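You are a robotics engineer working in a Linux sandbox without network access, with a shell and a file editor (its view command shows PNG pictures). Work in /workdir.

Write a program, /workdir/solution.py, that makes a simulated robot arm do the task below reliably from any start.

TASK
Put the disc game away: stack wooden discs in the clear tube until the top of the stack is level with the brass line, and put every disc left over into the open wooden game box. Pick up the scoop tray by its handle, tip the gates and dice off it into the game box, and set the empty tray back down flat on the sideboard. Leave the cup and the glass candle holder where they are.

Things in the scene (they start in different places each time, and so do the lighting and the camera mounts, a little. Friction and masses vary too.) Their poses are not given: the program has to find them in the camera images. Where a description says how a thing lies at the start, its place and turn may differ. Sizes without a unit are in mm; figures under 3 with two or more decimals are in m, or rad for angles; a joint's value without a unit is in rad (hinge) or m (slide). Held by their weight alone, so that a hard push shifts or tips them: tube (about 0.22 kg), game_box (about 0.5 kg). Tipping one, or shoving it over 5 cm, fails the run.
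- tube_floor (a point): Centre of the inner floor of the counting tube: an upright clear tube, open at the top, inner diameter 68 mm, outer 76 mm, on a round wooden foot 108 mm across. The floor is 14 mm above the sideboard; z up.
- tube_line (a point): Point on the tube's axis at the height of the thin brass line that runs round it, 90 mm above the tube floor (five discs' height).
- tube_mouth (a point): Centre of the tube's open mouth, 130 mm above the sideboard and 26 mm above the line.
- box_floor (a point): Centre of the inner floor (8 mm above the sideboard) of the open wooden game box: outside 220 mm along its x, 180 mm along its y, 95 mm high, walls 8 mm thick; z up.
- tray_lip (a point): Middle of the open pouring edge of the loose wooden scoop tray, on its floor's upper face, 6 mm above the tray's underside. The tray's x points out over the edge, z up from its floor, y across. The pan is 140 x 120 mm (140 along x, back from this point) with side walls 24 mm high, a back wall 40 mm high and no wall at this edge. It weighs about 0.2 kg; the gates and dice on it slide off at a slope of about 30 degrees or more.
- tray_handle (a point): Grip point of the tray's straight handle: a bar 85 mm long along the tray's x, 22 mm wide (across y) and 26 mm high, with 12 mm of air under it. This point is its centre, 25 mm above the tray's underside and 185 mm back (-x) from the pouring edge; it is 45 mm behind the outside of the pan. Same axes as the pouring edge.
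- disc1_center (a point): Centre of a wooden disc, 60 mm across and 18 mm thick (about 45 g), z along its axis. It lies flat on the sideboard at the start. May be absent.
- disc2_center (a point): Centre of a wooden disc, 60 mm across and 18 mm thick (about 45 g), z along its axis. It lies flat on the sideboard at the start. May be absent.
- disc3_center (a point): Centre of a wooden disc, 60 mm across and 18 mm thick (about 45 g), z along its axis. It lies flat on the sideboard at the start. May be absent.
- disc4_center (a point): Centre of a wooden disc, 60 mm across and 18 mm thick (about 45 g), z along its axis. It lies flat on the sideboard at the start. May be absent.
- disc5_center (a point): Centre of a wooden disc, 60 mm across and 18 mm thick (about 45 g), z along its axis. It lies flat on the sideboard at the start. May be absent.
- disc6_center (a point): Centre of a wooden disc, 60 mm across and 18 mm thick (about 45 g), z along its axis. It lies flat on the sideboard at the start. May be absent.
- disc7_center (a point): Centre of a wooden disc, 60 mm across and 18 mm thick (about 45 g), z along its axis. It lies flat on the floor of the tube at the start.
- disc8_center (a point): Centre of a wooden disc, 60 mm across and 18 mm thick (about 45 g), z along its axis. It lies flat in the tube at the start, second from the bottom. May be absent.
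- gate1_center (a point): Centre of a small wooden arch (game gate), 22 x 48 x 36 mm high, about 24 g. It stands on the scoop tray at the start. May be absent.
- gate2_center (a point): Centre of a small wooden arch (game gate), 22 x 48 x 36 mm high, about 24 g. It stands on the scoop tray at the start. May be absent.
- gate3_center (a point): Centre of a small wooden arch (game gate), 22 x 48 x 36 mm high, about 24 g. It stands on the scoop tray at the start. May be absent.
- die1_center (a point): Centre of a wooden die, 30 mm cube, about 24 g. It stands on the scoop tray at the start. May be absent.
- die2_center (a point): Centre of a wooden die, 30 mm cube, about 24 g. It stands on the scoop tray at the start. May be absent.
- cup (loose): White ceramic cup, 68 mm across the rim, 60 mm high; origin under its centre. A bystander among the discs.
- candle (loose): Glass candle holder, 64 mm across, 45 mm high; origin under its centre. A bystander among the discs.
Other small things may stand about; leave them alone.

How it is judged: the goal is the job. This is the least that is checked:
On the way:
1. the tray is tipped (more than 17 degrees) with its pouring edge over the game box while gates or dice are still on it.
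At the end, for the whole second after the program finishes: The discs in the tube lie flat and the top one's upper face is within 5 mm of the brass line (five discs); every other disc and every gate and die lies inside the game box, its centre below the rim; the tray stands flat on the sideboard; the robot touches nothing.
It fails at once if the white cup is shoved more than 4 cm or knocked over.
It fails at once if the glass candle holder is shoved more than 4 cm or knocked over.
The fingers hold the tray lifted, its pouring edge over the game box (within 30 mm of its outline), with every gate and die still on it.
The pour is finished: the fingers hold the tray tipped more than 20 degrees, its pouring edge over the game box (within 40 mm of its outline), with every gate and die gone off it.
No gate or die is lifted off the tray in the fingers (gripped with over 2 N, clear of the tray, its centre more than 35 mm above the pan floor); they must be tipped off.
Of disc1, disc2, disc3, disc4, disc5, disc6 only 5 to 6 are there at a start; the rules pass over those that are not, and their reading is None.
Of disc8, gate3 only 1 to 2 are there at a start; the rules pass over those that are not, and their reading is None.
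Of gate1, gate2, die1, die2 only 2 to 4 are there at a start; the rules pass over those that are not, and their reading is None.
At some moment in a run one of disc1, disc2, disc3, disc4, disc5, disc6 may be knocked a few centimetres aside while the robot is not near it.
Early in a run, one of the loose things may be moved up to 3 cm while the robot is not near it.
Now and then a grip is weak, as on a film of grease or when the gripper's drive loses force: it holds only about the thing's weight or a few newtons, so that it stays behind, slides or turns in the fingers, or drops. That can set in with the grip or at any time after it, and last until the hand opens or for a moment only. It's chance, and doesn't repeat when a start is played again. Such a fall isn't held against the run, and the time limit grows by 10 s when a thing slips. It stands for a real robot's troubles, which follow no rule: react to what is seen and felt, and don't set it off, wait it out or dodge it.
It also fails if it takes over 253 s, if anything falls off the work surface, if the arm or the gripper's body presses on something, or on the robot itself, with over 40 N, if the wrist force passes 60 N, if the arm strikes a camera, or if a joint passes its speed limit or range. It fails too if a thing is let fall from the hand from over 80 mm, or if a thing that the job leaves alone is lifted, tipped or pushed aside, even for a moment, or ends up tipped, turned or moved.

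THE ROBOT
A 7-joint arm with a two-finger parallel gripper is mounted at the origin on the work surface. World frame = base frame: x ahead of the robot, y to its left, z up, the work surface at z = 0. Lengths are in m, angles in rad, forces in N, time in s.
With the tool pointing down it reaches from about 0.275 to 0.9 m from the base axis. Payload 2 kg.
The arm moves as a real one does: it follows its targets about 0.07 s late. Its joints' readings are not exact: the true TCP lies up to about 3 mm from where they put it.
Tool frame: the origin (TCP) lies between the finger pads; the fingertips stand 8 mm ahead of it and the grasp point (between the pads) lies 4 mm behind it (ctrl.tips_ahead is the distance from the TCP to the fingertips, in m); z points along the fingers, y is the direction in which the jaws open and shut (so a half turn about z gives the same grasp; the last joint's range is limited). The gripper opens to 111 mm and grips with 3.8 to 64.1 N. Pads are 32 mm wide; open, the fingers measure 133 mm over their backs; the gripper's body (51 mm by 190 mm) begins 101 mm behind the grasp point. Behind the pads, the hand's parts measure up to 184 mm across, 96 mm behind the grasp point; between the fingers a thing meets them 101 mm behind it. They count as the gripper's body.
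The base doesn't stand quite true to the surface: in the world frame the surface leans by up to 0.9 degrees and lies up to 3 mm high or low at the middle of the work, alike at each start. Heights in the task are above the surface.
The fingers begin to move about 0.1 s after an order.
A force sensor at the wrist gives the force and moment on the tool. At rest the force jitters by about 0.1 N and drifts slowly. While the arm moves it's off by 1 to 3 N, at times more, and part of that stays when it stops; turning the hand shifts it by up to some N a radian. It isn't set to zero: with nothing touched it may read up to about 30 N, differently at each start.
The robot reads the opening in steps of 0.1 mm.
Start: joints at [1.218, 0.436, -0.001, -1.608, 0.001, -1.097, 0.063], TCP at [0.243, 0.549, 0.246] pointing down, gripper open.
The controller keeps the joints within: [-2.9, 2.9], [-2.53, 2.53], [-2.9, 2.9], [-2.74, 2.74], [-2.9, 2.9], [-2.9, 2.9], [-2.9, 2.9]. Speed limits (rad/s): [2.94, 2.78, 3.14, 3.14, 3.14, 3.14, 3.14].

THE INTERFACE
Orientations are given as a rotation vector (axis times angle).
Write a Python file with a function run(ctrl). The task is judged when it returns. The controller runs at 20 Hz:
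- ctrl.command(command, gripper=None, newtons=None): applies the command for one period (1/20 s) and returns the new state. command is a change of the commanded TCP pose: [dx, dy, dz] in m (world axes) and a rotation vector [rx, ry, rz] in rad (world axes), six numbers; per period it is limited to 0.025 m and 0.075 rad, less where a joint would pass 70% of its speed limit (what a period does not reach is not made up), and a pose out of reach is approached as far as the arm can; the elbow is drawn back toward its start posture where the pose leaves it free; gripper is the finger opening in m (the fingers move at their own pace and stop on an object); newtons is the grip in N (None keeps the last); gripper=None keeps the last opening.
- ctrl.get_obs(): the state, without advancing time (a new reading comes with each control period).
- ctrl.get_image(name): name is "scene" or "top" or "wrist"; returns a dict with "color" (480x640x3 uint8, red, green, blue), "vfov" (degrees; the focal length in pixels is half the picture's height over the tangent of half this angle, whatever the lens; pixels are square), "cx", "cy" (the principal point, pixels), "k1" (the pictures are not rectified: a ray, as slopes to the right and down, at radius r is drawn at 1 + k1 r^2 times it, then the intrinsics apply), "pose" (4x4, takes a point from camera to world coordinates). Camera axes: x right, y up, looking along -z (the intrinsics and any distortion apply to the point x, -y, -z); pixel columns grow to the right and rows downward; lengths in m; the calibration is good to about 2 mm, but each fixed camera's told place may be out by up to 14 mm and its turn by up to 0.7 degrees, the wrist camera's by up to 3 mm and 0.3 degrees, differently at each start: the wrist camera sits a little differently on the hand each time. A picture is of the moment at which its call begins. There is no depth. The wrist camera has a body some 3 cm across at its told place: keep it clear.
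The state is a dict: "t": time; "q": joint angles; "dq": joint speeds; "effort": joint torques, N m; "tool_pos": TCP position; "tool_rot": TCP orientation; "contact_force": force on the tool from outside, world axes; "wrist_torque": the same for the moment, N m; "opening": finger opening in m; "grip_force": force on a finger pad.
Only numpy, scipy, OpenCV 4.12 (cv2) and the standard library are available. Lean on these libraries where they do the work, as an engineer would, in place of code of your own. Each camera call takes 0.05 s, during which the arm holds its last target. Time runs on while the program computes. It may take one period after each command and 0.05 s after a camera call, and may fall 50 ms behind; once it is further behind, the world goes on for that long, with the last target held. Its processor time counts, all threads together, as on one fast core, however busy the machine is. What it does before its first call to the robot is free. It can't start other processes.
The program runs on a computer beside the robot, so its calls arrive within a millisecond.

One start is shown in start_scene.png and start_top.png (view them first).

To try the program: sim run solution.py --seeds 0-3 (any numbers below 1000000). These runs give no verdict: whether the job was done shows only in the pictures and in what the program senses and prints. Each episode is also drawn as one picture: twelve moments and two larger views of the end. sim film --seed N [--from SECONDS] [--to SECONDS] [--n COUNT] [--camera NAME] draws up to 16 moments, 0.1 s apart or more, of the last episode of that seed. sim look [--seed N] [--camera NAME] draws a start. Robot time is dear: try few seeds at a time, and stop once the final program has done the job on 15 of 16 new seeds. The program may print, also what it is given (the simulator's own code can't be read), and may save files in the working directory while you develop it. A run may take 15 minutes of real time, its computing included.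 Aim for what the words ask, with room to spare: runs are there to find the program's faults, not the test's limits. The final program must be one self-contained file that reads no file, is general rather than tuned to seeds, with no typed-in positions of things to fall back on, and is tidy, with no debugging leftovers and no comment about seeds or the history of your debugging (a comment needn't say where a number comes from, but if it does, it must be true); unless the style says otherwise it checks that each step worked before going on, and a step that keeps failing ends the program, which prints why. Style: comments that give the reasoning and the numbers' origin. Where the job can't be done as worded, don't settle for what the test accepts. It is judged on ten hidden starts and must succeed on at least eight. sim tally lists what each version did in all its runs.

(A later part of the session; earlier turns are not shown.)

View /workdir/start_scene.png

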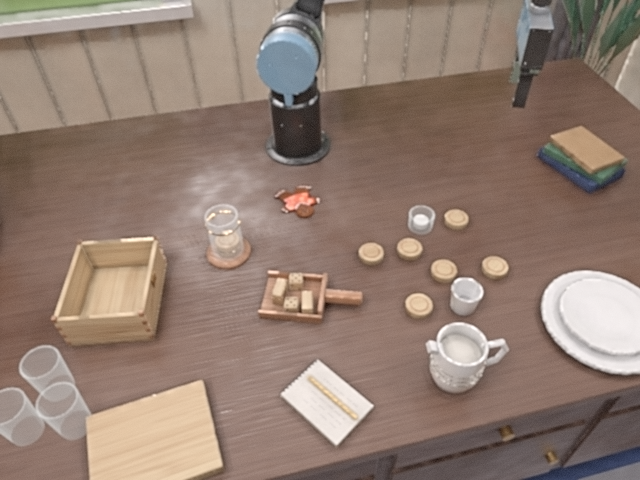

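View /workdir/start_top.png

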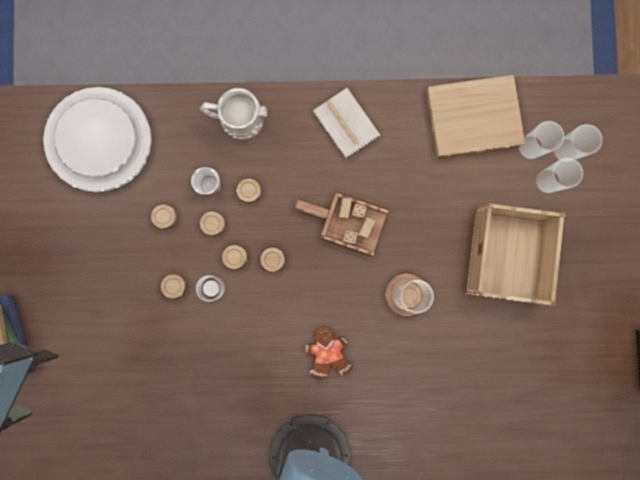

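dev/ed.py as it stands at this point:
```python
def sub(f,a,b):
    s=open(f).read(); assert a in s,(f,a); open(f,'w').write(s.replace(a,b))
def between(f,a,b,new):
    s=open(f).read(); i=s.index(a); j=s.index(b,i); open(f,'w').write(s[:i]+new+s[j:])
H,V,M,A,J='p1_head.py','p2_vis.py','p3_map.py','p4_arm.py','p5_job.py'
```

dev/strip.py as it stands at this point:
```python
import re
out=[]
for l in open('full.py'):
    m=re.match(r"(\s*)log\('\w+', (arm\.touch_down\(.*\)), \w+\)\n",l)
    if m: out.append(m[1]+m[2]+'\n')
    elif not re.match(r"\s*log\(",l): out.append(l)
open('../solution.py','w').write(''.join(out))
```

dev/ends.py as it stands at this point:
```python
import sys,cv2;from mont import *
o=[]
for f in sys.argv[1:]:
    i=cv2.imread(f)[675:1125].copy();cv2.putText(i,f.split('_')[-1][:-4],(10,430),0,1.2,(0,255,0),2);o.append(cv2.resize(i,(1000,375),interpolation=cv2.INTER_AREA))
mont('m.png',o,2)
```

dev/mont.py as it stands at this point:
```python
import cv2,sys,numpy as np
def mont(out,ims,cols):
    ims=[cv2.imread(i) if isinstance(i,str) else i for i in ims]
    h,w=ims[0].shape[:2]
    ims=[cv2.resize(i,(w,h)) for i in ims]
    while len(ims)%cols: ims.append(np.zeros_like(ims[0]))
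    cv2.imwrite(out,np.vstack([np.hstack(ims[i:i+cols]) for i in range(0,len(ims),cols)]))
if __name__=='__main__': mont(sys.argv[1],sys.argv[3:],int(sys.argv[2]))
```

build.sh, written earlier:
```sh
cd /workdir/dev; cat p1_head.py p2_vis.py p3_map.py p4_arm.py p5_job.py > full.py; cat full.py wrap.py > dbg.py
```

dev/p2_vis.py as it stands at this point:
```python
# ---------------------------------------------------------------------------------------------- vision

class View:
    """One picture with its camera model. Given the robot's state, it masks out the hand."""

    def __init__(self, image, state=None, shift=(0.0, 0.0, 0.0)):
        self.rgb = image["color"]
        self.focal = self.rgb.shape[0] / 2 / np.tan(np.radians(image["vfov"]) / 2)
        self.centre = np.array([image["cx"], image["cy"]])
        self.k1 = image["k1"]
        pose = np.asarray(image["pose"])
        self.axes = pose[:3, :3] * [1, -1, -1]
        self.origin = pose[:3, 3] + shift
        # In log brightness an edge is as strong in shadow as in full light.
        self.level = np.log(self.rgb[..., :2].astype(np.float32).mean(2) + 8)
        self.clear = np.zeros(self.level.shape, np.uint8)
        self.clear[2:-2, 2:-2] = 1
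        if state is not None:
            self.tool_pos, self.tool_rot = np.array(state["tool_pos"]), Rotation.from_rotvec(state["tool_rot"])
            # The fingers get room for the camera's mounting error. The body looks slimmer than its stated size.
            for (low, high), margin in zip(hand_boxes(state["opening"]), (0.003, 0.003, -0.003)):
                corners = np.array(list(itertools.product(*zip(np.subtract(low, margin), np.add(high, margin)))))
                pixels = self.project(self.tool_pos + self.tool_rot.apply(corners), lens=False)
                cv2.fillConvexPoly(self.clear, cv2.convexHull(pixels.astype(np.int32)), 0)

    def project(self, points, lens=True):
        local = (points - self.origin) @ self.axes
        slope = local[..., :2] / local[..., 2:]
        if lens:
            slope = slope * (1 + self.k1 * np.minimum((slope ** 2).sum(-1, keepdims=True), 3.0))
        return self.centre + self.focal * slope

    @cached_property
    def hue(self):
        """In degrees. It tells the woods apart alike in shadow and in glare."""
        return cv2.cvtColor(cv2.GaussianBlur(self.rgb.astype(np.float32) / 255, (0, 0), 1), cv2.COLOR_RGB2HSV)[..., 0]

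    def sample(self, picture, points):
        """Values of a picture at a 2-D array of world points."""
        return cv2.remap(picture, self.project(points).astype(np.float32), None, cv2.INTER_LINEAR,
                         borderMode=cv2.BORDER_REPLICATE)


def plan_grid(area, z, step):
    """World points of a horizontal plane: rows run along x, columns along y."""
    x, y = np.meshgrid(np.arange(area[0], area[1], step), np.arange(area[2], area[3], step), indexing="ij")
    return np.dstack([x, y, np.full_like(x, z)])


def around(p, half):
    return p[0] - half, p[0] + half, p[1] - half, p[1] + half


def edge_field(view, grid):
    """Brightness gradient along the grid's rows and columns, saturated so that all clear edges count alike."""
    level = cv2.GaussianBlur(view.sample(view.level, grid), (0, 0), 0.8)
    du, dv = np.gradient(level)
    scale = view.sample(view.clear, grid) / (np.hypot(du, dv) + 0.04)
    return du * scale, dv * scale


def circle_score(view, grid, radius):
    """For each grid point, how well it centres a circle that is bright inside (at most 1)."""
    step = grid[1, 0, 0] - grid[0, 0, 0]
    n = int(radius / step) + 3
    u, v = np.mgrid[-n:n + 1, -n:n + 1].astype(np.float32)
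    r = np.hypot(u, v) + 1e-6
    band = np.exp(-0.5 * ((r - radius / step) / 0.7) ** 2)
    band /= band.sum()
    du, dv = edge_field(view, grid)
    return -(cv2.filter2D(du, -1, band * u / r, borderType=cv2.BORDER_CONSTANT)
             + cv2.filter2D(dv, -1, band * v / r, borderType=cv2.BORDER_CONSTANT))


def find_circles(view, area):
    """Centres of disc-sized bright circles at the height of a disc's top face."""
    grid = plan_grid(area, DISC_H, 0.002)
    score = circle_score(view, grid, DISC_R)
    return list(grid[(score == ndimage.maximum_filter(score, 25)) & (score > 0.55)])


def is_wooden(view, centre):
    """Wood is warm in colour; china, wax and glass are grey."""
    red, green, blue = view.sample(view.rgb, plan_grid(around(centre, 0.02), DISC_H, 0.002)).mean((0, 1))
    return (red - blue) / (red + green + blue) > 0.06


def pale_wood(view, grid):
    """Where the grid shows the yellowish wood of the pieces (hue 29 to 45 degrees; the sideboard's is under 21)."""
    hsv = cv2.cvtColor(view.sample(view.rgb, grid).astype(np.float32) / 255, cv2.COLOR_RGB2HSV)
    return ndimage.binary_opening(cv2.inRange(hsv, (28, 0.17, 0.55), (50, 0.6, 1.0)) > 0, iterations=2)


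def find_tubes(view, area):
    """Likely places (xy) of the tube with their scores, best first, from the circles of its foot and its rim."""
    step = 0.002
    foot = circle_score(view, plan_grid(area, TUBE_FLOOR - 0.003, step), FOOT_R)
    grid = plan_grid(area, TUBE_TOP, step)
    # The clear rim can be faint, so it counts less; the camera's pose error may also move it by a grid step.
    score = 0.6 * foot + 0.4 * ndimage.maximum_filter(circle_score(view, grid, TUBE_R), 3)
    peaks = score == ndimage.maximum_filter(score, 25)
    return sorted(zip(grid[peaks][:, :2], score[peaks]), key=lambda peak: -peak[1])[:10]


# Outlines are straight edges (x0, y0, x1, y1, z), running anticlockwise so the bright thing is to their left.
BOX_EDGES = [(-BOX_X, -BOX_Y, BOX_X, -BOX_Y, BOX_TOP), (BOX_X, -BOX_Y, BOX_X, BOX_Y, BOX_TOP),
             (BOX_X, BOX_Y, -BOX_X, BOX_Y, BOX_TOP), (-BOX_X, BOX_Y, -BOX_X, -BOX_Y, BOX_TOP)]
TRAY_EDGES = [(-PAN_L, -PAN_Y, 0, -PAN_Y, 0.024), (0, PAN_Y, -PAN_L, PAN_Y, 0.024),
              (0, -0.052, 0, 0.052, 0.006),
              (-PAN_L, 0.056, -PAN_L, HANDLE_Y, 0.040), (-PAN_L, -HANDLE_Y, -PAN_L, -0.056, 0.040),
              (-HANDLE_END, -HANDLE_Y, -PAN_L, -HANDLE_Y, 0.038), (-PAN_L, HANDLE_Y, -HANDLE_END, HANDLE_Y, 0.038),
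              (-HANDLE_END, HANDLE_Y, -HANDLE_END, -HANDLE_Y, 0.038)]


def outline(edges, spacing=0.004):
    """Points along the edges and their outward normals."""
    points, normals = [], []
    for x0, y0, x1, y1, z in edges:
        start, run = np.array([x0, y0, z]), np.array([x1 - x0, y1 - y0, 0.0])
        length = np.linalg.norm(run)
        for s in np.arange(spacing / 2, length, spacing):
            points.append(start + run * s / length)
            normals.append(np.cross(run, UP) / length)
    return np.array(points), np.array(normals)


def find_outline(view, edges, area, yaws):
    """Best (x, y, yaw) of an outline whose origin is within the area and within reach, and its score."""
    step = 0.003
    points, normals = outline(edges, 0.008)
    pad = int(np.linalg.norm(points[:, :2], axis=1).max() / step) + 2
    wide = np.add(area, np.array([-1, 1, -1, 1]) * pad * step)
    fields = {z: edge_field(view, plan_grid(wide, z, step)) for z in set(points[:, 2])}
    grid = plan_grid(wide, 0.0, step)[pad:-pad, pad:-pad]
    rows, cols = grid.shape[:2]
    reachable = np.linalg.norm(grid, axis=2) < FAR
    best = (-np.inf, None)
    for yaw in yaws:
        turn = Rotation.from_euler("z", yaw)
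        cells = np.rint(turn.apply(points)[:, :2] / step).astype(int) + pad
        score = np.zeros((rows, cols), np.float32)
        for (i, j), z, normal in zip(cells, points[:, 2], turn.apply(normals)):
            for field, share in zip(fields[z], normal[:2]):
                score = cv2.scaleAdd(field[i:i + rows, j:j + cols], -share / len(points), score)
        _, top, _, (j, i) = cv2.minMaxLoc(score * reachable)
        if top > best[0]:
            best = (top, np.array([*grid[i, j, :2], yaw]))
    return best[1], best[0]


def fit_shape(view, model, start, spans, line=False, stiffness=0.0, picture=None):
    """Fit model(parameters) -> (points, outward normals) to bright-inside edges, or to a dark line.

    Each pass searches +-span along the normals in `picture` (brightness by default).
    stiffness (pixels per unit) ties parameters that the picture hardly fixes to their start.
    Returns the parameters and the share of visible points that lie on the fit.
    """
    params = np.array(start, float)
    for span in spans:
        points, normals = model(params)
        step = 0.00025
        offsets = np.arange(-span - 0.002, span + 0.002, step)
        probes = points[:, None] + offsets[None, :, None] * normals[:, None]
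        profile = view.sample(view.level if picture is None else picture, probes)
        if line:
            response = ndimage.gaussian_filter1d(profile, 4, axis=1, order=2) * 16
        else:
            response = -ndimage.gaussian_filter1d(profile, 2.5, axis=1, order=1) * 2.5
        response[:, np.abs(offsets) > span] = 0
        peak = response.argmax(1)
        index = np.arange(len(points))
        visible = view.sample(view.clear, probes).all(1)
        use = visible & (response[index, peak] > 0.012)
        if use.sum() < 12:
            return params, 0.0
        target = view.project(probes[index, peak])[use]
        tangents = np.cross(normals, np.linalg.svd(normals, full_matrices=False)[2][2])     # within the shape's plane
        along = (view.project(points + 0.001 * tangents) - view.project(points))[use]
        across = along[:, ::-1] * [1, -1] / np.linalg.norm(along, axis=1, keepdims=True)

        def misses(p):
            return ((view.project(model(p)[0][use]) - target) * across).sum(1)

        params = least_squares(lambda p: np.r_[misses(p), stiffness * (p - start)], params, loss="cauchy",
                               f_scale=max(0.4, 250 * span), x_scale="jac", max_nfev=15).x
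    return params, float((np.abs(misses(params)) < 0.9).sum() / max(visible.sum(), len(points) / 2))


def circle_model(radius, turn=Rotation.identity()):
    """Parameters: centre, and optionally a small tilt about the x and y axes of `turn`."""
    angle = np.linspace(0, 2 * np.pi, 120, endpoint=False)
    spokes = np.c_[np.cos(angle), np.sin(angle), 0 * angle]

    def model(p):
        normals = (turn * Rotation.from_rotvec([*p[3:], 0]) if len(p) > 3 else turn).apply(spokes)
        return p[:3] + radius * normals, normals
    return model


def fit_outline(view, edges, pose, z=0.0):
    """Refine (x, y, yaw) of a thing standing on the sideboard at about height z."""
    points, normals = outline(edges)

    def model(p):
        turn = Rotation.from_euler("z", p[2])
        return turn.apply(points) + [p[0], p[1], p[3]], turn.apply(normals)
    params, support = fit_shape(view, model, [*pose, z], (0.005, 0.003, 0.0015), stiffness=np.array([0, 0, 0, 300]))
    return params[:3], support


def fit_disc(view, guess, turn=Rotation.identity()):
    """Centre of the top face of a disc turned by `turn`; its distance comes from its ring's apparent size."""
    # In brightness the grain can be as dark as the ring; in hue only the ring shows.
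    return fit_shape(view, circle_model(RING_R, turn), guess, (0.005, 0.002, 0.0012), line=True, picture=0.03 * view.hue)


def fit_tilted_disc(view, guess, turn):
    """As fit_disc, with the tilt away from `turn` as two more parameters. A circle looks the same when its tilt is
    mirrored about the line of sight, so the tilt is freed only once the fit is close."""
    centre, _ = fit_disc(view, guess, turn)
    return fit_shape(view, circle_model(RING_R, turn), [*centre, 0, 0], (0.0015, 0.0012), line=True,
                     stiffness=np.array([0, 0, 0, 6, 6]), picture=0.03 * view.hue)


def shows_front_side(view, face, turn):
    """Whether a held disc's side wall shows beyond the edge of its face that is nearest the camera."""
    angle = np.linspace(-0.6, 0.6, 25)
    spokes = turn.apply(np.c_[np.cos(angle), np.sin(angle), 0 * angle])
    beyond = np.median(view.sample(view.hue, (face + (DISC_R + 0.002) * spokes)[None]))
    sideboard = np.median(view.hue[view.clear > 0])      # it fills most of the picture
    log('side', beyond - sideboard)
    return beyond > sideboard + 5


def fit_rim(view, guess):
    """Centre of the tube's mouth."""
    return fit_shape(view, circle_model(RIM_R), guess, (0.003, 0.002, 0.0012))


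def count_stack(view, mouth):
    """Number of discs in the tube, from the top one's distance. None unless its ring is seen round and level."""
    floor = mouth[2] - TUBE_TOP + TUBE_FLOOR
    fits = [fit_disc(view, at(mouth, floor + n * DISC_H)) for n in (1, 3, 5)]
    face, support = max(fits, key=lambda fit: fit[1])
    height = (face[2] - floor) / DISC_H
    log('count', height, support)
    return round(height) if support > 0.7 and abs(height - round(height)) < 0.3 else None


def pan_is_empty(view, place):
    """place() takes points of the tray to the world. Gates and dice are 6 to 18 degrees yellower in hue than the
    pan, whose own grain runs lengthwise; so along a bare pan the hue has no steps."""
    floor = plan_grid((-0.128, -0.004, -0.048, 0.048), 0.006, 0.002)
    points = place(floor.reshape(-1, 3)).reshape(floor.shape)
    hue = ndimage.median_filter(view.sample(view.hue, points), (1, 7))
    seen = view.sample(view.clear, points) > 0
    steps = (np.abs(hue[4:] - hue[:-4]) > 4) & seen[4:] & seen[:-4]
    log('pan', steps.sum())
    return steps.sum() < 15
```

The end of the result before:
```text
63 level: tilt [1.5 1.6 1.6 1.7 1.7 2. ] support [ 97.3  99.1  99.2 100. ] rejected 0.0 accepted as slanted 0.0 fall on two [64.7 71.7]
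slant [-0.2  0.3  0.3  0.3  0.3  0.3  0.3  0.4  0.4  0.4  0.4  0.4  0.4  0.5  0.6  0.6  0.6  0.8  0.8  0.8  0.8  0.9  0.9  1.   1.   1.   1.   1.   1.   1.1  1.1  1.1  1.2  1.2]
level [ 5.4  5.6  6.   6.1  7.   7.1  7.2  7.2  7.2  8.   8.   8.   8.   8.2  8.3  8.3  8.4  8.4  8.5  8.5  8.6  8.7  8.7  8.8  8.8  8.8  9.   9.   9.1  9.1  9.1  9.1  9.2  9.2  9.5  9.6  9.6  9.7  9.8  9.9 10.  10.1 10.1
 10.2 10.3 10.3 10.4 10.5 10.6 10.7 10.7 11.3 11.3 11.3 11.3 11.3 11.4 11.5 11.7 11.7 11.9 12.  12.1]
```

```bash
cd /workdir/dev; python3 - <<'E'
from ed import *
sub(V,"    return beyond > sideboard + 5\n","    return beyond > sideboard + 3.5      # in degrees: the wall shows 5 to 12 above it, bare sideboard about 1\n")
sub(V,"    return fit_shape(view, circle_model(RING_R, turn), guess, (0.005, 0.002, 0.0012), line=True, picture=0.03 * view.hue)","    return fit_shape(view, circle_model(RING_R, turn), guess, (0.005, 0.002, 0.0012), line=True,\n                     picture=0.03 * view.hue)")
E
sh build.sh; python3 strip.py; awk 'length>120{print FNR": "$0}' ../solution.py; grep -n ' log(' ../solution.py; cd ..; sim run solution.py --seeds 111,115,200-205 > dev/f3.txt; grep -v -E 'discs in the (tube|box)$' dev/f3.txt;  cd dev; python3 ends.py $(grep drawn f3.txt | awk '{print $NF}')
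```

View /workdir/dev/m.png

```text
seed 111: ran (175.98 s, 3.38 s of it while the program computed)
  peaks (forces smoothed over 0.04 s; joint_speed as a share of its limit): {'wrist_N': 17.0, 'joint_speed': 0.41}
  printed:
    1 discs in the tube, 6 on the sideboard
    the grip on the disc is weak; putting it back
    the tray is empty and stands on the sideboard
    done
seed 115: ran (165.58 s, 3.43 s of it while the program computed)
  peaks (forces smoothed over 0.04 s; joint_speed as a share of its limit): {'wrist_N': 18.16, 'joint_speed': 0.4}
  printed:
    2 discs in the tube, 6 on the sideboard
    the grip on the disc is weak; putting it back
    the tray is empty and stands on the sideboard
    done
seed 200: ran (134.49 s, 3.09 s of it while the program computed)
  peaks (forces smoothed over 0.04 s; joint_speed as a share of its limit): {'wrist_N': 14.82, 'joint_speed': 0.37}
  printed:
    2 discs in the tube, 5 on the sideboard
    the tray is empty and stands on the sideboard
    done
seed 201: ran (133.57 s, 3.12 s of it while the program computed)
  peaks (forces smoothed over 0.04 s; joint_speed as a share of its limit): {'wrist_N': 15.02, 'joint_speed': 0.47}
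  printed:
    1 discs in the tube, 5 on the sideboard
    the tray is empty and stands on the sideboard
    done
seed 202: ran (166.22 s, 3.27 s of it while the program computed)
  peaks (forces smoothed over 0.04 s; joint_speed as a share of its limit): {'wrist_N': 16.98, 'joint_speed': 0.38}
  printed:
    2 discs in the tube, 6 on the sideboard
    the grip on the disc is weak; putting it back
    the tray is empty and stands on the sideboard
    done
seed 203: ran (173.82 s, 3.23 s of it while the program computed)
  peaks (forces smoothed over 0.04 s; joint_speed as a share of its limit): {'wrist_N': 15.73, 'joint_speed': 0.53}
  printed:
    1 discs in the tube, 6 on the sideboard
    the disc has moved in the fingers; putting it back
    the tray is empty and stands on the sideboard
    done
seed 204: ran (152.62 s, 3.17 s of it while the program computed)
  peaks (forces smoothed over 0.04 s; joint_speed as a share of its limit): {'wrist_N': 16.68, 'joint_speed': 0.37}
  printed:
    2 discs in the tube, 6 on the sideboard
    the tray is empty and stands on the sideboard
    done
seed 205: ran (155.23 s, 3.03 s of it while the program computed)
  peaks (forces smoothed over 0.04 s; joint_speed as a share of its limit): {'wrist_N': 21.74, 'joint_speed': 0.7}
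  printed:
    1 discs in the tube, 6 on the sideboard
    the tray is empty and stands on the sideboard
    done
seed 111 drawn, picture: /workdir/pics/film_70_111.png
seed 115 drawn, picture: /workdir/pics/film_70_115.png
seed 200 drawn, picture: /workdir/pics/film_70_200.png
seed 201 drawn, picture: /workdir/pics/film_70_201.png
seed 202 drawn, picture: /workdir/pics/film_70_202.png
seed 203 drawn, picture: /workdir/pics/film_70_203.png
seed 204 drawn, picture: /workdir/pics/film_70_204.png
seed 205 drawn, picture: /workdir/pics/film_70_205.png
8 run
```

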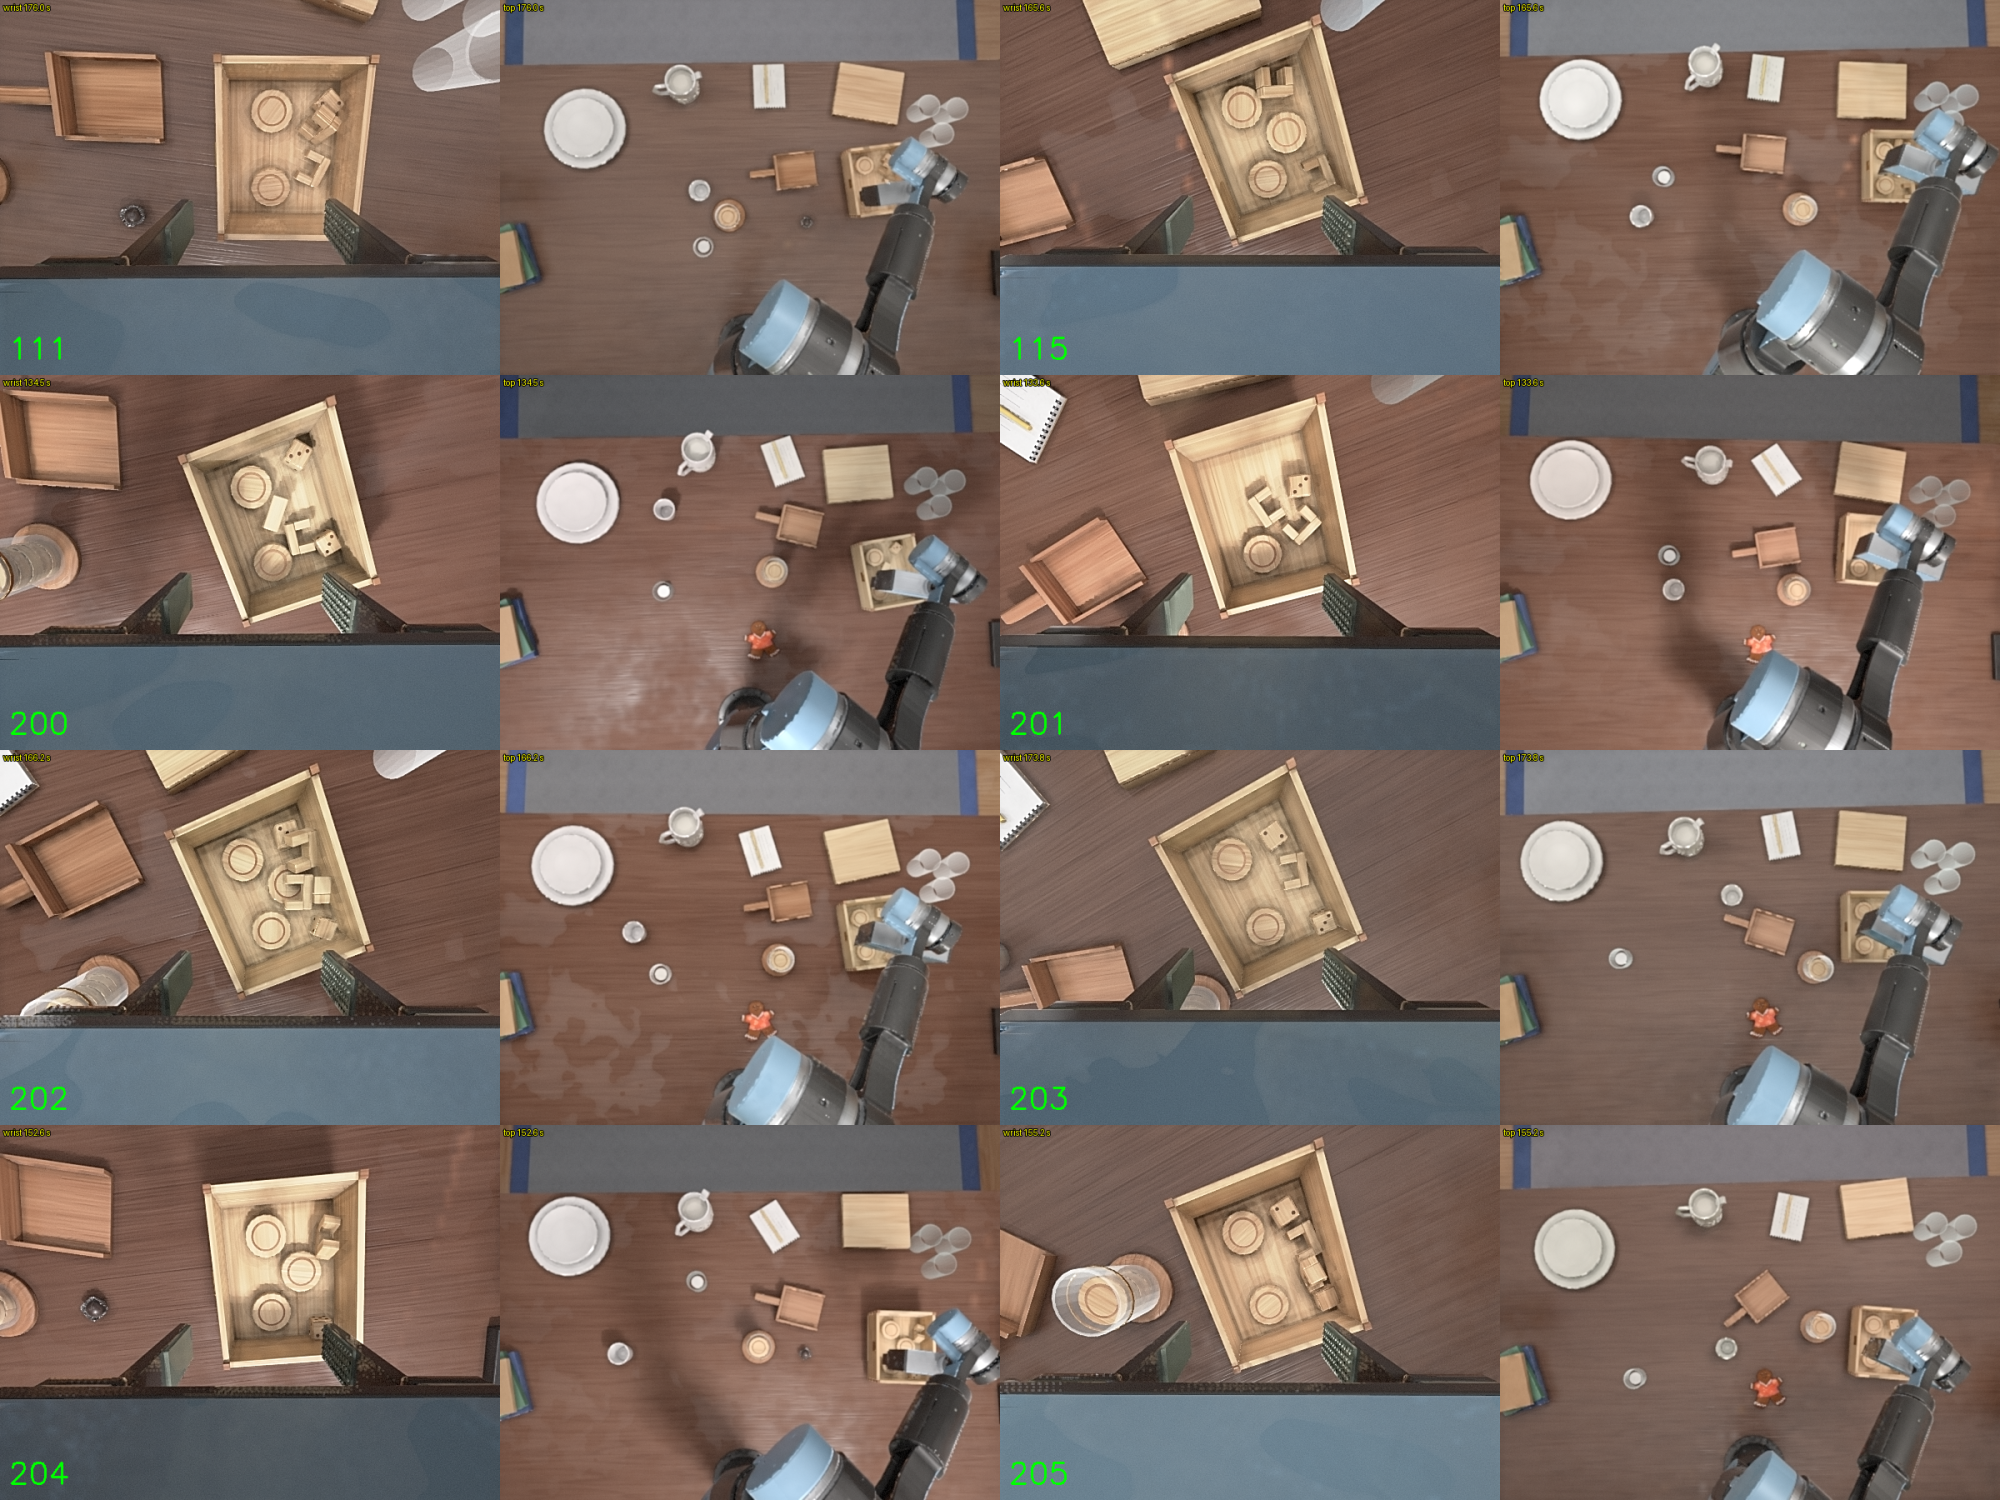

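```bash
cd /workdir; sed -n '/^seed 203: ran/,/done/p' dev/f3.txt; a=$(sim film --seed 203 --from 14 --to 24 --n 12 --camera wrist | awk '{print $2}'); b=$(sim film --seed 205 --from 8 --to 22 --n 12 --camera scene | awk '{print $2}'); python3 dev/mont.py dev/m2.png 1 $a $b; sim run solution.py --seeds 206-215 > dev/f4.txt; grep -v -E 'discs in the (tube|box)$' dev/f4.txt;  cd dev; python3 ends.py $(grep drawn f4.txt | awk '{print $NF}')
```

View /workdir/dev/m2.png

View /workdir/dev/m.png

```text
seed 203: ran (173.82 s, 3.23 s of it while the program computed)
  peaks (forces smoothed over 0.04 s; joint_speed as a share of its limit): {'wrist_N': 15.73, 'joint_speed': 0.53}
  printed:
    1 discs in the tube, 6 on the sideboard
    the disc has moved in the fingers; putting it back
    2 discs in the tube
    3 discs in the tube
    4 discs in the tube
    5 discs in the tube
    1 discs in the box
    2 discs in the box
    the tray is empty and stands on the sideboard
    done
seed 206: ran (149.62 s, 3.48 s of it while the program computed)
  peaks (forces smoothed over 0.04 s; joint_speed as a share of its limit): {'wrist_N': 13.68, 'joint_speed': 0.43}
  printed:
    1 discs in the tube, 5 on the sideboard
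    the disc did not come up in the fingers
    the tray is empty and stands on the sideboard
    done
seed 207: ran (129.17 s, 2.77 s of it while the program computed)
  peaks (forces smoothed over 0.04 s; joint_speed as a share of its limit): {'wrist_N': 17.7, 'joint_speed': 0.4}
  printed:
    2 discs in the tube, 5 on the sideboard
    the tray is empty and stands on the sideboard
    done
seed 208: ran (177.94 s, 3.09 s of it while the program computed)
  peaks (forces smoothed over 0.04 s; joint_speed as a share of its limit): {'wrist_N': 14.84, 'joint_speed': 0.38}
  printed:
    2 discs in the tube, 6 on the sideboard
    the disc did not come up in the fingers
    the top of the stack is unclear; feeling for it
    the tray is empty and stands on the sideboard
    the top of the stack is unclear; feeling for it
    done
seed 209: ran (90.06 s, 2.16 s of it while the program computed)
  peaks (forces smoothed over 0.04 s; joint_speed as a share of its limit): {'wrist_N': 12.14, 'joint_speed': 0.34}
  printed:
    2 discs in the tube, 6 on the sideboard
    the grip on the disc is weak; putting it back
    stopped: the box can't be made out
seed 210: ran (151.75 s, 3.0 s of it while the program computed)
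  peaks (forces smoothed over 0.04 s; joint_speed as a share of its limit): {'wrist_N': 15.86, 'joint_speed': 0.37}
  printed:
    2 discs in the tube, 6 on the sideboard
    the tray is empty and stands on the sideboard
    done
seed 211: ran (182.48 s, 3.73 s of it while the program computed)
  peaks (forces smoothed over 0.04 s; joint_speed as a share of its limit): {'wrist_N': 16.66, 'joint_speed': 0.58}
  printed:
    1 discs in the tube, 6 on the sideboard
    the disc did not come up in the fingers
    the disc did not come up in the fingers
    the tray is empty and stands on the sideboard
    done
seed 212: ran (183.61 s, 3.31 s of it while the program computed)
  peaks (forces smoothed over 0.04 s; joint_speed as a share of its limit): {'wrist_N': 17.04, 'joint_speed': 0.39}
  printed:
    2 discs in the tube, 6 on the sideboard
    the disc did not come up in the fingers
    the grip on the disc is weak; putting it back
    the tray is empty and stands on the sideboard
    done
seed 213: ran (137.47 s, 2.72 s of it while the program computed)
  peaks (forces smoothed over 0.04 s; joint_speed as a share of its limit): {'wrist_N': 17.86, 'joint_speed': 0.46}
  printed:
    1 discs in the tube, 5 on the sideboard
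    the tray is empty and stands on the sideboard
    the top of the stack is unclear; feeling for it
    done
seed 214: ran (139.97 s, 2.52 s of it while the program computed)
  peaks (forces smoothed over 0.04 s; joint_speed as a share of its limit): {'wrist_N': 13.66, 'joint_speed': 0.6}
  printed:
    1 discs in the tube, 5 on the sideboard
    the tray is empty and stands on the sideboard
    done
seed 215: ran (166.48 s, 3.18 s of it while the program computed)
  peaks (forces smoothed over 0.04 s; joint_speed as a share of its limit): {'wrist_N': 24.92, 'joint_speed': 0.38}
  printed:
    the top of the stack is unclear; feeling for it
    2 discs in the tube, 6 on the sideboard
    the top of the stack is unclear; feeling for it
    the tray is empty and stands on the sideboard
    done
seed 206 drawn, picture: /workdir/pics/film_80_206.png
seed 207 drawn, picture: /workdir/pics/film_80_207.png
seed 208 drawn, picture: /workdir/pics/film_80_208.png
seed 209 drawn, picture: /workdir/pics/film_80_209.png
seed 210 drawn, picture: /workdir/pics/film_80_210.png
seed 211 drawn, picture: /workdir/pics/film_80_211.png
seed 212 drawn, picture: /workdir/pics/film_80_212.png
seed 213 drawn, picture: /workdir/pics/film_80_213.png
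seed 214 drawn, picture: /workdir/pics/film_80_214.png
seed 215 drawn, picture: /workdir/pics/film_80_215.png
10 run
```

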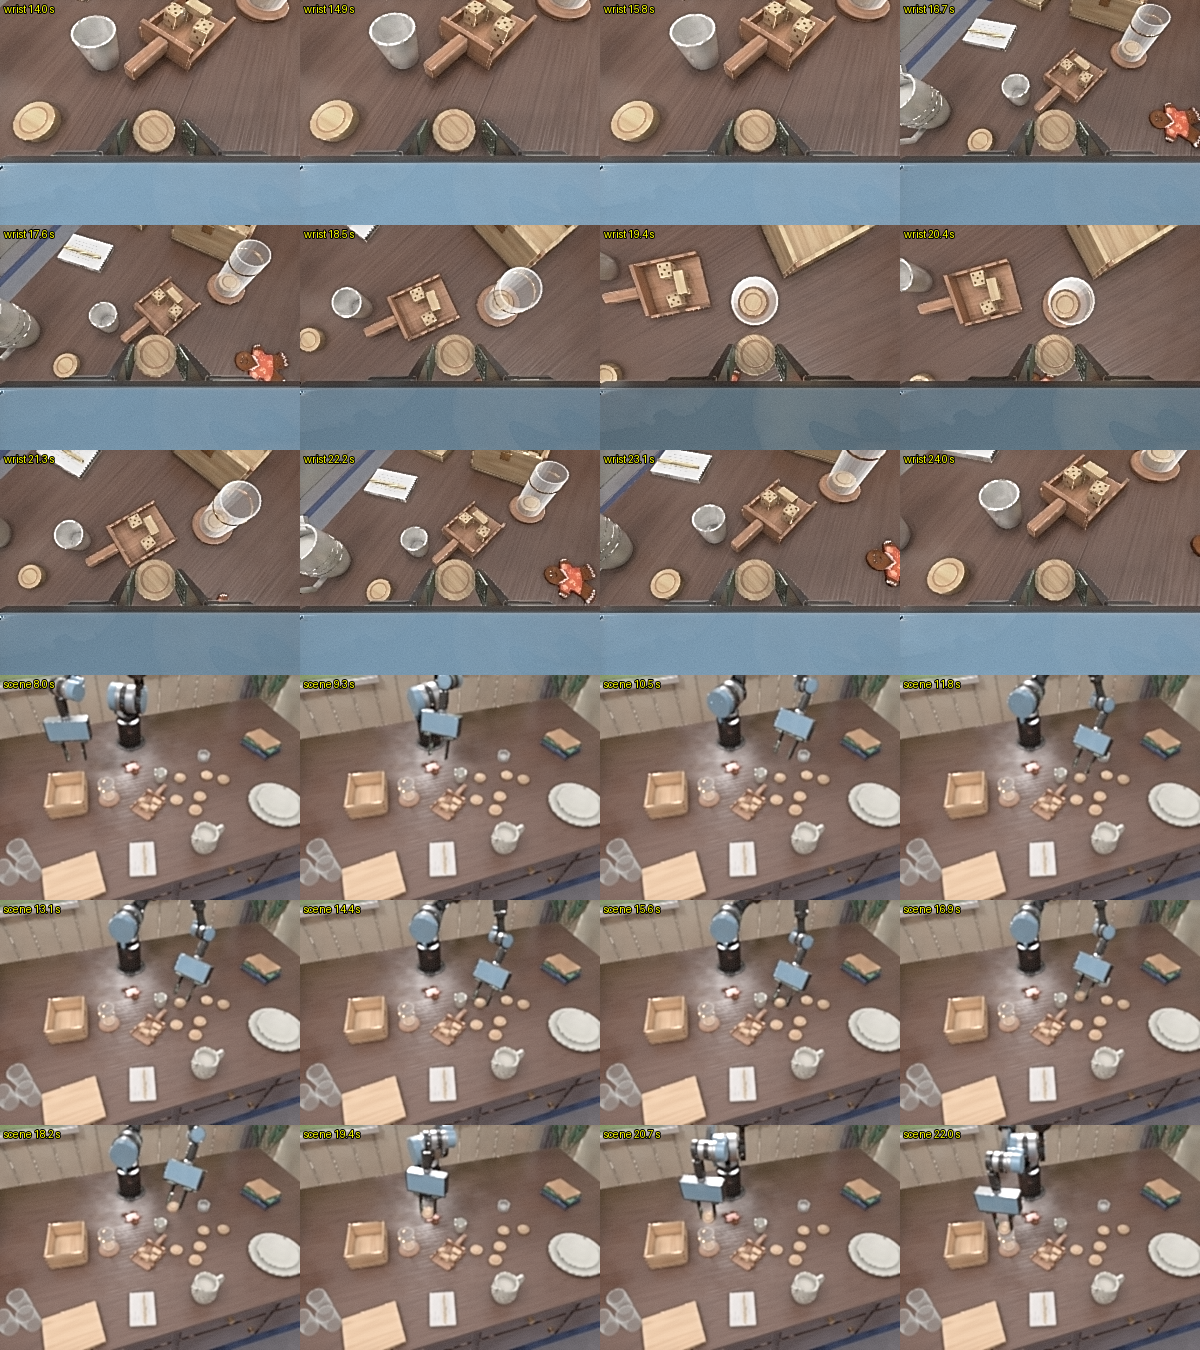

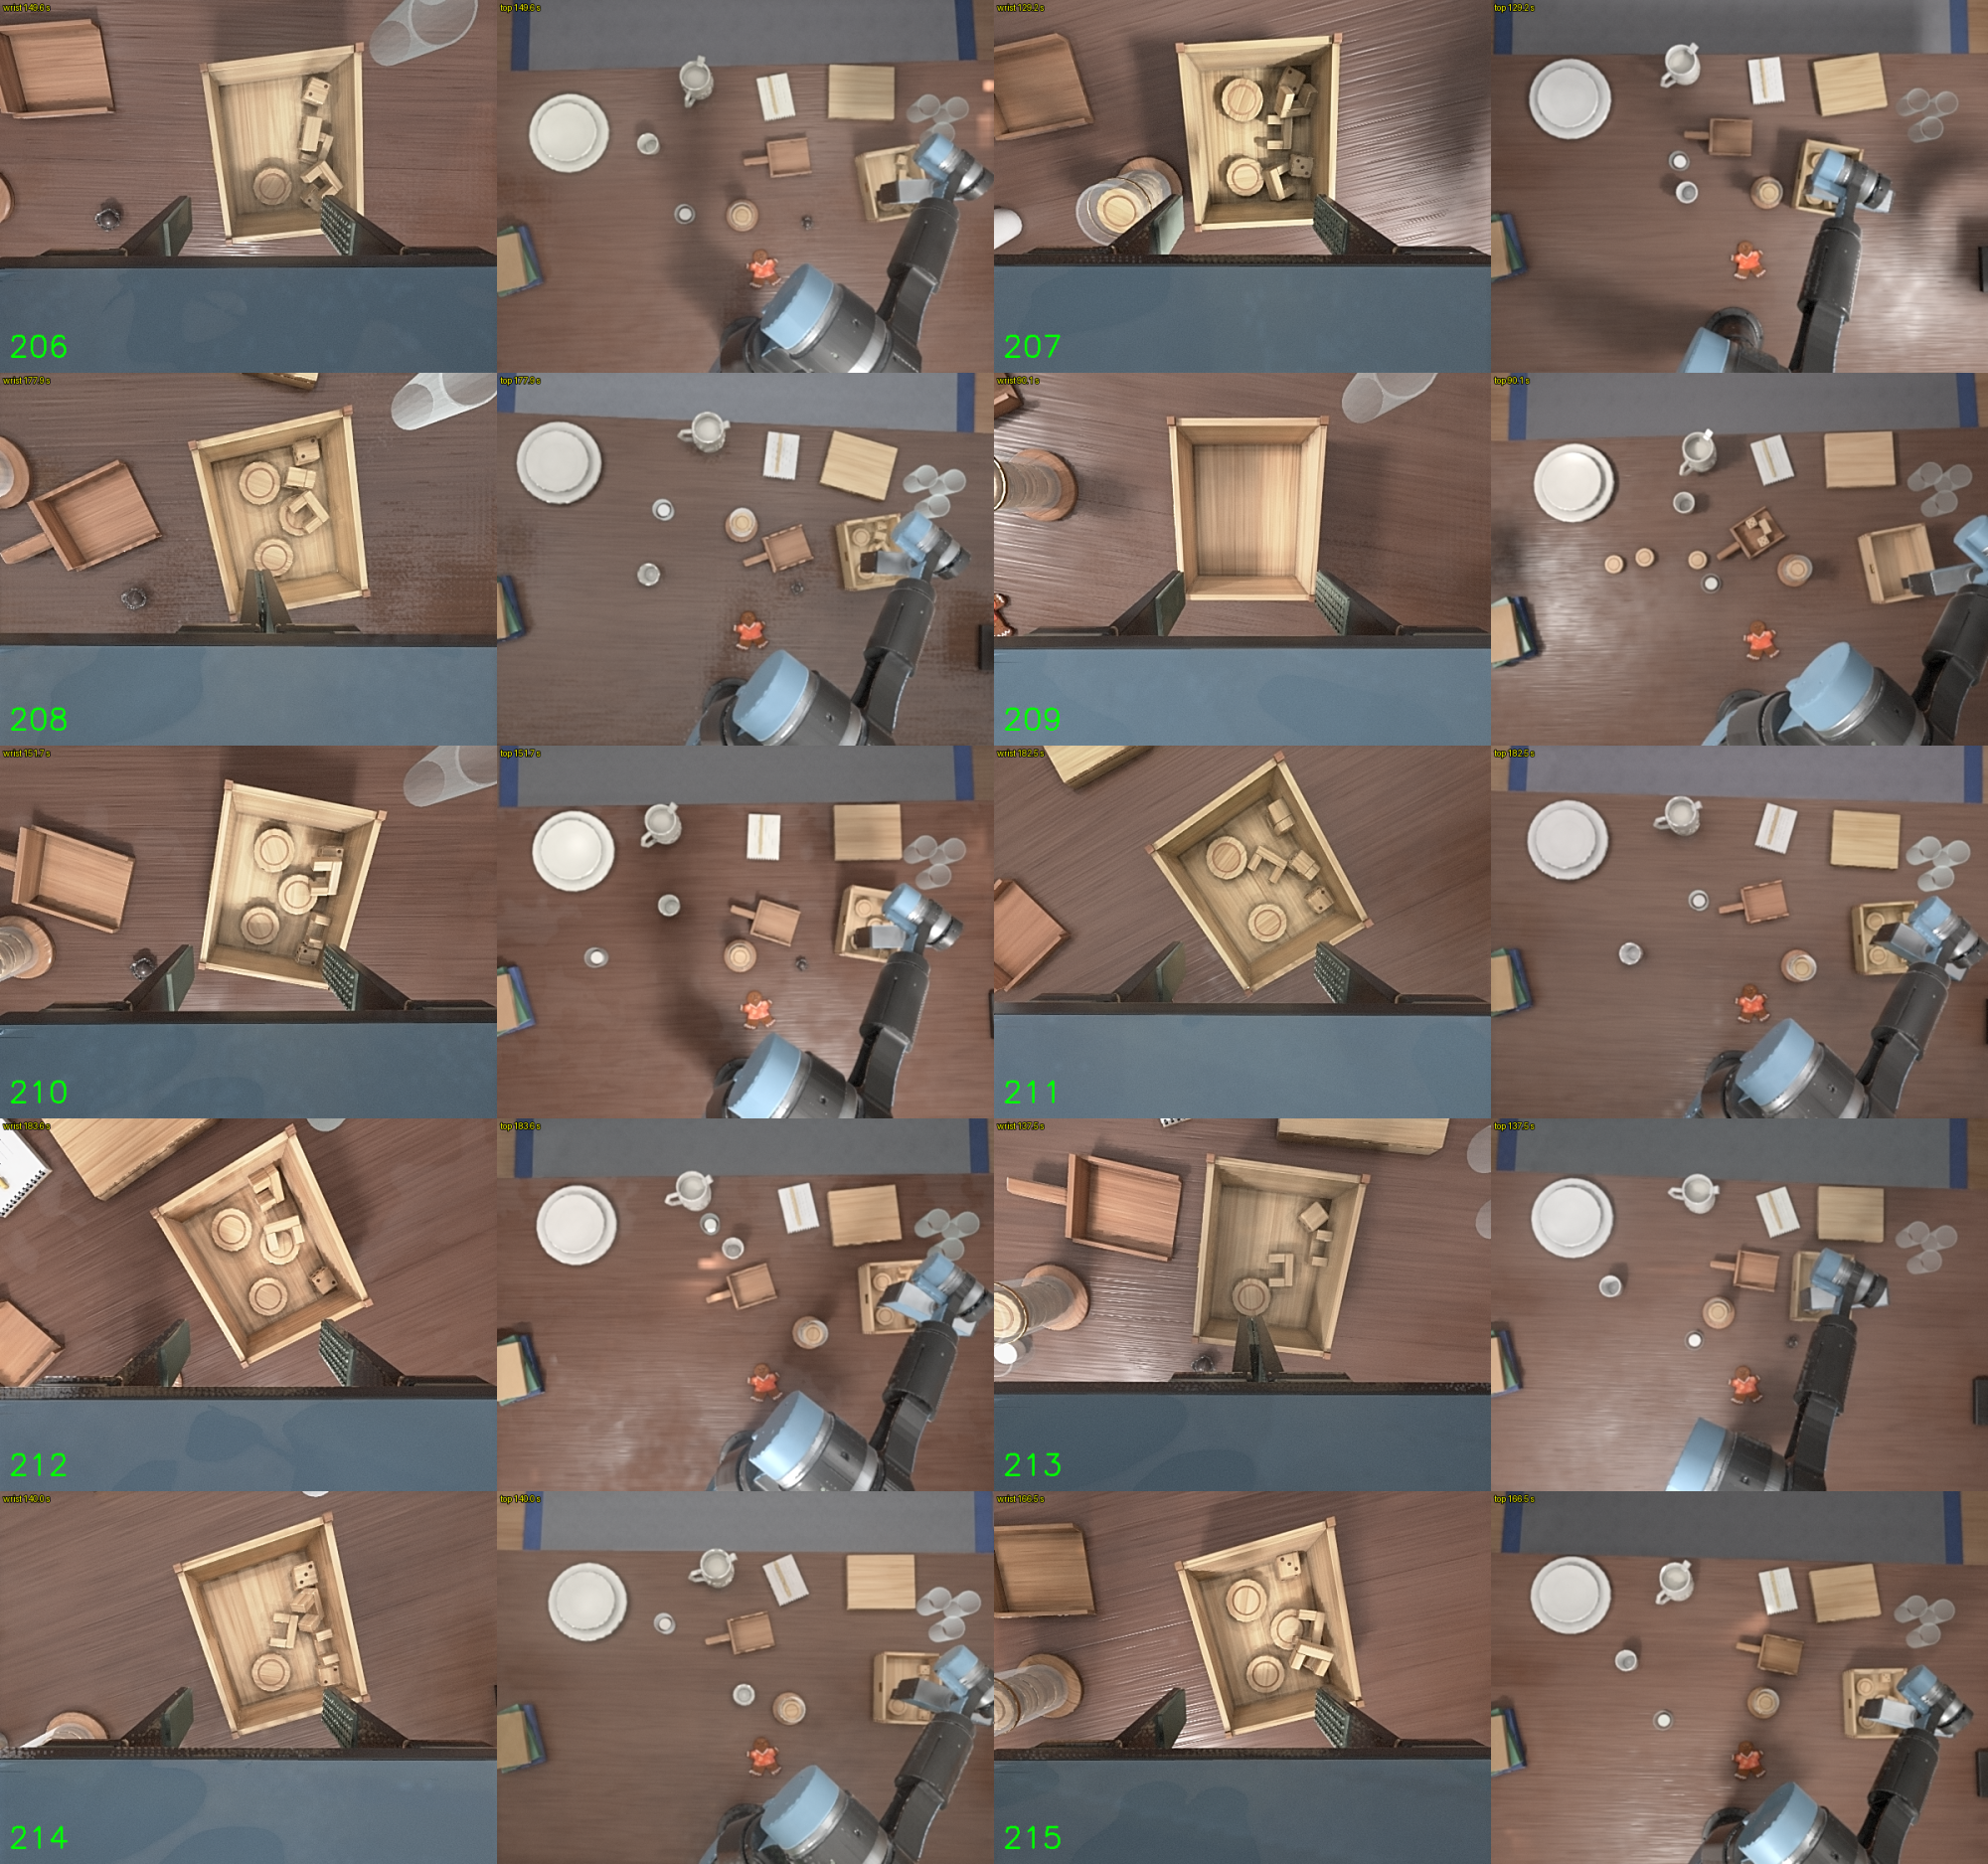

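```bash
cd /workdir; a=$(sim film --seed 209 --from 82 --to 90 --n 12 --camera wrist | awk '{print $2}'); cp $a dev/m.png; sed -n '/^seed 209: ran/,/stopped/p' dev/f4.txt; sim tally | tail -12; python3 -m py_compile solution.py && wc -l solution.py; grep -n -i -E 'seed|pickle|open\(|debug' solution.py; cat dev/f3.txt dev/f4.txt | sed -n '/^seed 200: ran/,$p' | grep -E '^    the ' | sort | uniq -c
```

View /workdir/dev/m.png

```text
seed 209: ran (90.06 s, 2.16 s of it while the program computed)
  peaks (forces smoothed over 0.04 s; joint_speed as a share of its limit): {'wrist_N': 12.14, 'joint_speed': 0.34}
  printed:
    2 discs in the tube, 6 on the sideboard
    3 discs in the tube
    4 discs in the tube
    the grip on the disc is weak; putting it back
    5 discs in the tube
    stopped: the box can't be made out
version 6, dev/dbg.py: 4 runs, on seeds 4,7,10-11; peak wrist force 23 N, highest fall 62 mm, largest shift of a thing to be left alone 0 mm
version 7, dev/i1.py: 1 runs, on seeds 1; peak wrist force 23 N, highest fall 102 mm, largest shift of a thing to be left alone 1 mm
version 8, dev/i2.py: 1 runs, on seeds 2; peak wrist force 15 N, highest fall 51 mm, largest shift of a thing to be left alone 0 mm
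version 9, dev/i1.py: 1 runs, on seeds 3; peak wrist force 29 N, highest fall 42 mm, largest shift of a thing to be left alone 0 mm
version 10, dev/dbg.py: 8 runs, on seeds 5,8,12-13,15-18; peak wrist force 49 N, highest fall 71 mm, largest shift of a thing to be left alone 2 mm
version 11, solution.py: 16 runs, on seeds 100-115; peak wrist force 23 N, highest fall 99 mm, largest shift of a thing to be left alone 0 mm
version 12, dev/i1.py: 1 runs, on seeds 104; peak wrist force 7 N, highest fall 0 mm, largest shift of a thing to be left alone 0 mm
version 13, dev/i1.py: 3 runs, on seeds 108,111,114; peak wrist force 14 N, highest fall 57 mm, largest shift of a thing to be left alone 0 mm
version 14, dev/i2.py: 1 runs, on seeds 115; peak wrist force 3 N, highest fall 0 mm, largest shift of a thing to be left alone 0 mm
version 15, dev/dbg.py: 1 runs, on seeds 115; peak wrist force 18 N, highest fall 41 mm, largest shift of a thing to be left alone 0 mm
version 16, dev/i1.py: 2 runs, on seeds 111,114; peak wrist force 8 N, highest fall 0 mm, largest shift of a thing to be left alone 0 mm
version 17, solution.py as it stands: 18 runs, on seeds 111,115,200-215; peak wrist force 25 N, highest fall 63 mm, largest shift of a thing to be left alone 2 mm
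1061 solution.py
      5     the disc did not come up in the fingers
      1     the disc has moved in the fingers; putting it back
      3     the grip on the disc is weak; putting it back
      5     the top of the stack is unclear; feeling for it
     15     the tray is empty and stands on the sideboard
```

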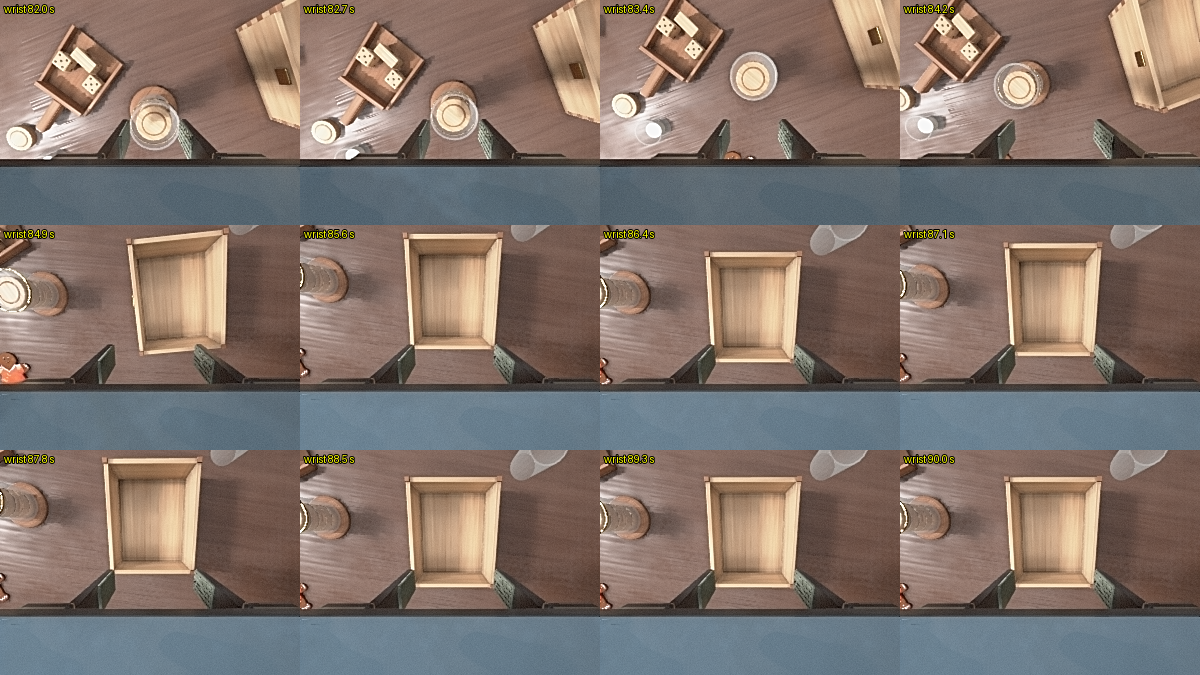

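```bash
cd /workdir && python3 -c "import ast;ast.parse(open('solution.py').read());print('parses')"; wc -l solution.py; grep -niE "seed|debug|open\(|imwrite" solution.py; sim tally | tail -15
```

```text
parses
1061 solution.py
versions 1-5: 23 runs
version 6, dev/dbg.py: 4 runs, on seeds 4,7,10-11; peak wrist force 23 N, highest fall 62 mm, largest shift of a thing to be left alone 0 mm
version 7, dev/i1.py: 1 runs, on seeds 1; peak wrist force 23 N, highest fall 102 mm, largest shift of a thing to be left alone 1 mm
version 8, dev/i2.py: 1 runs, on seeds 2; peak wrist force 15 N, highest fall 51 mm, largest shift of a thing to be left alone 0 mm
version 9, dev/i1.py: 1 runs, on seeds 3; peak wrist force 29 N, highest fall 42 mm, largest shift of a thing to be left alone 0 mm
version 10, dev/dbg.py: 8 runs, on seeds 5,8,12-13,15-18; peak wrist force 49 N, highest fall 71 mm, largest shift of a thing to be left alone 2 mm
version 11, solution.py: 16 runs, on seeds 100-115; peak wrist force 23 N, highest fall 99 mm, largest shift of a thing to be left alone 0 mm
version 12, dev/i1.py: 1 runs, on seeds 104; peak wrist force 7 N, highest fall 0 mm, largest shift of a thing to be left alone 0 mm
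version 13, dev/i1.py: 3 runs, on seeds 108,111,114; peak wrist force 14 N, highest fall 57 mm, largest shift of a thing to be left alone 0 mm
version 14, dev/i2.py: 1 runs, on seeds 115; peak wrist force 3 N, highest fall 0 mm, largest shift of a thing to be left alone 0 mm
version 15, dev/dbg.py: 1 runs, on seeds 115; peak wrist force 18 N, highest fall 41 mm, largest shift of a thing to be left alone 0 mm
version 16, dev/i1.py: 2 runs, on seeds 111,114; peak wrist force 8 N, highest fall 0 mm, largest shift of a thing to be left alone 0 mm
version 17, solution.py as it stands: 18 runs, on seeds 111,115,200-215; peak wrist force 25 N, highest fall 63 mm, largest shift of a thing to be left alone 2 mm
```

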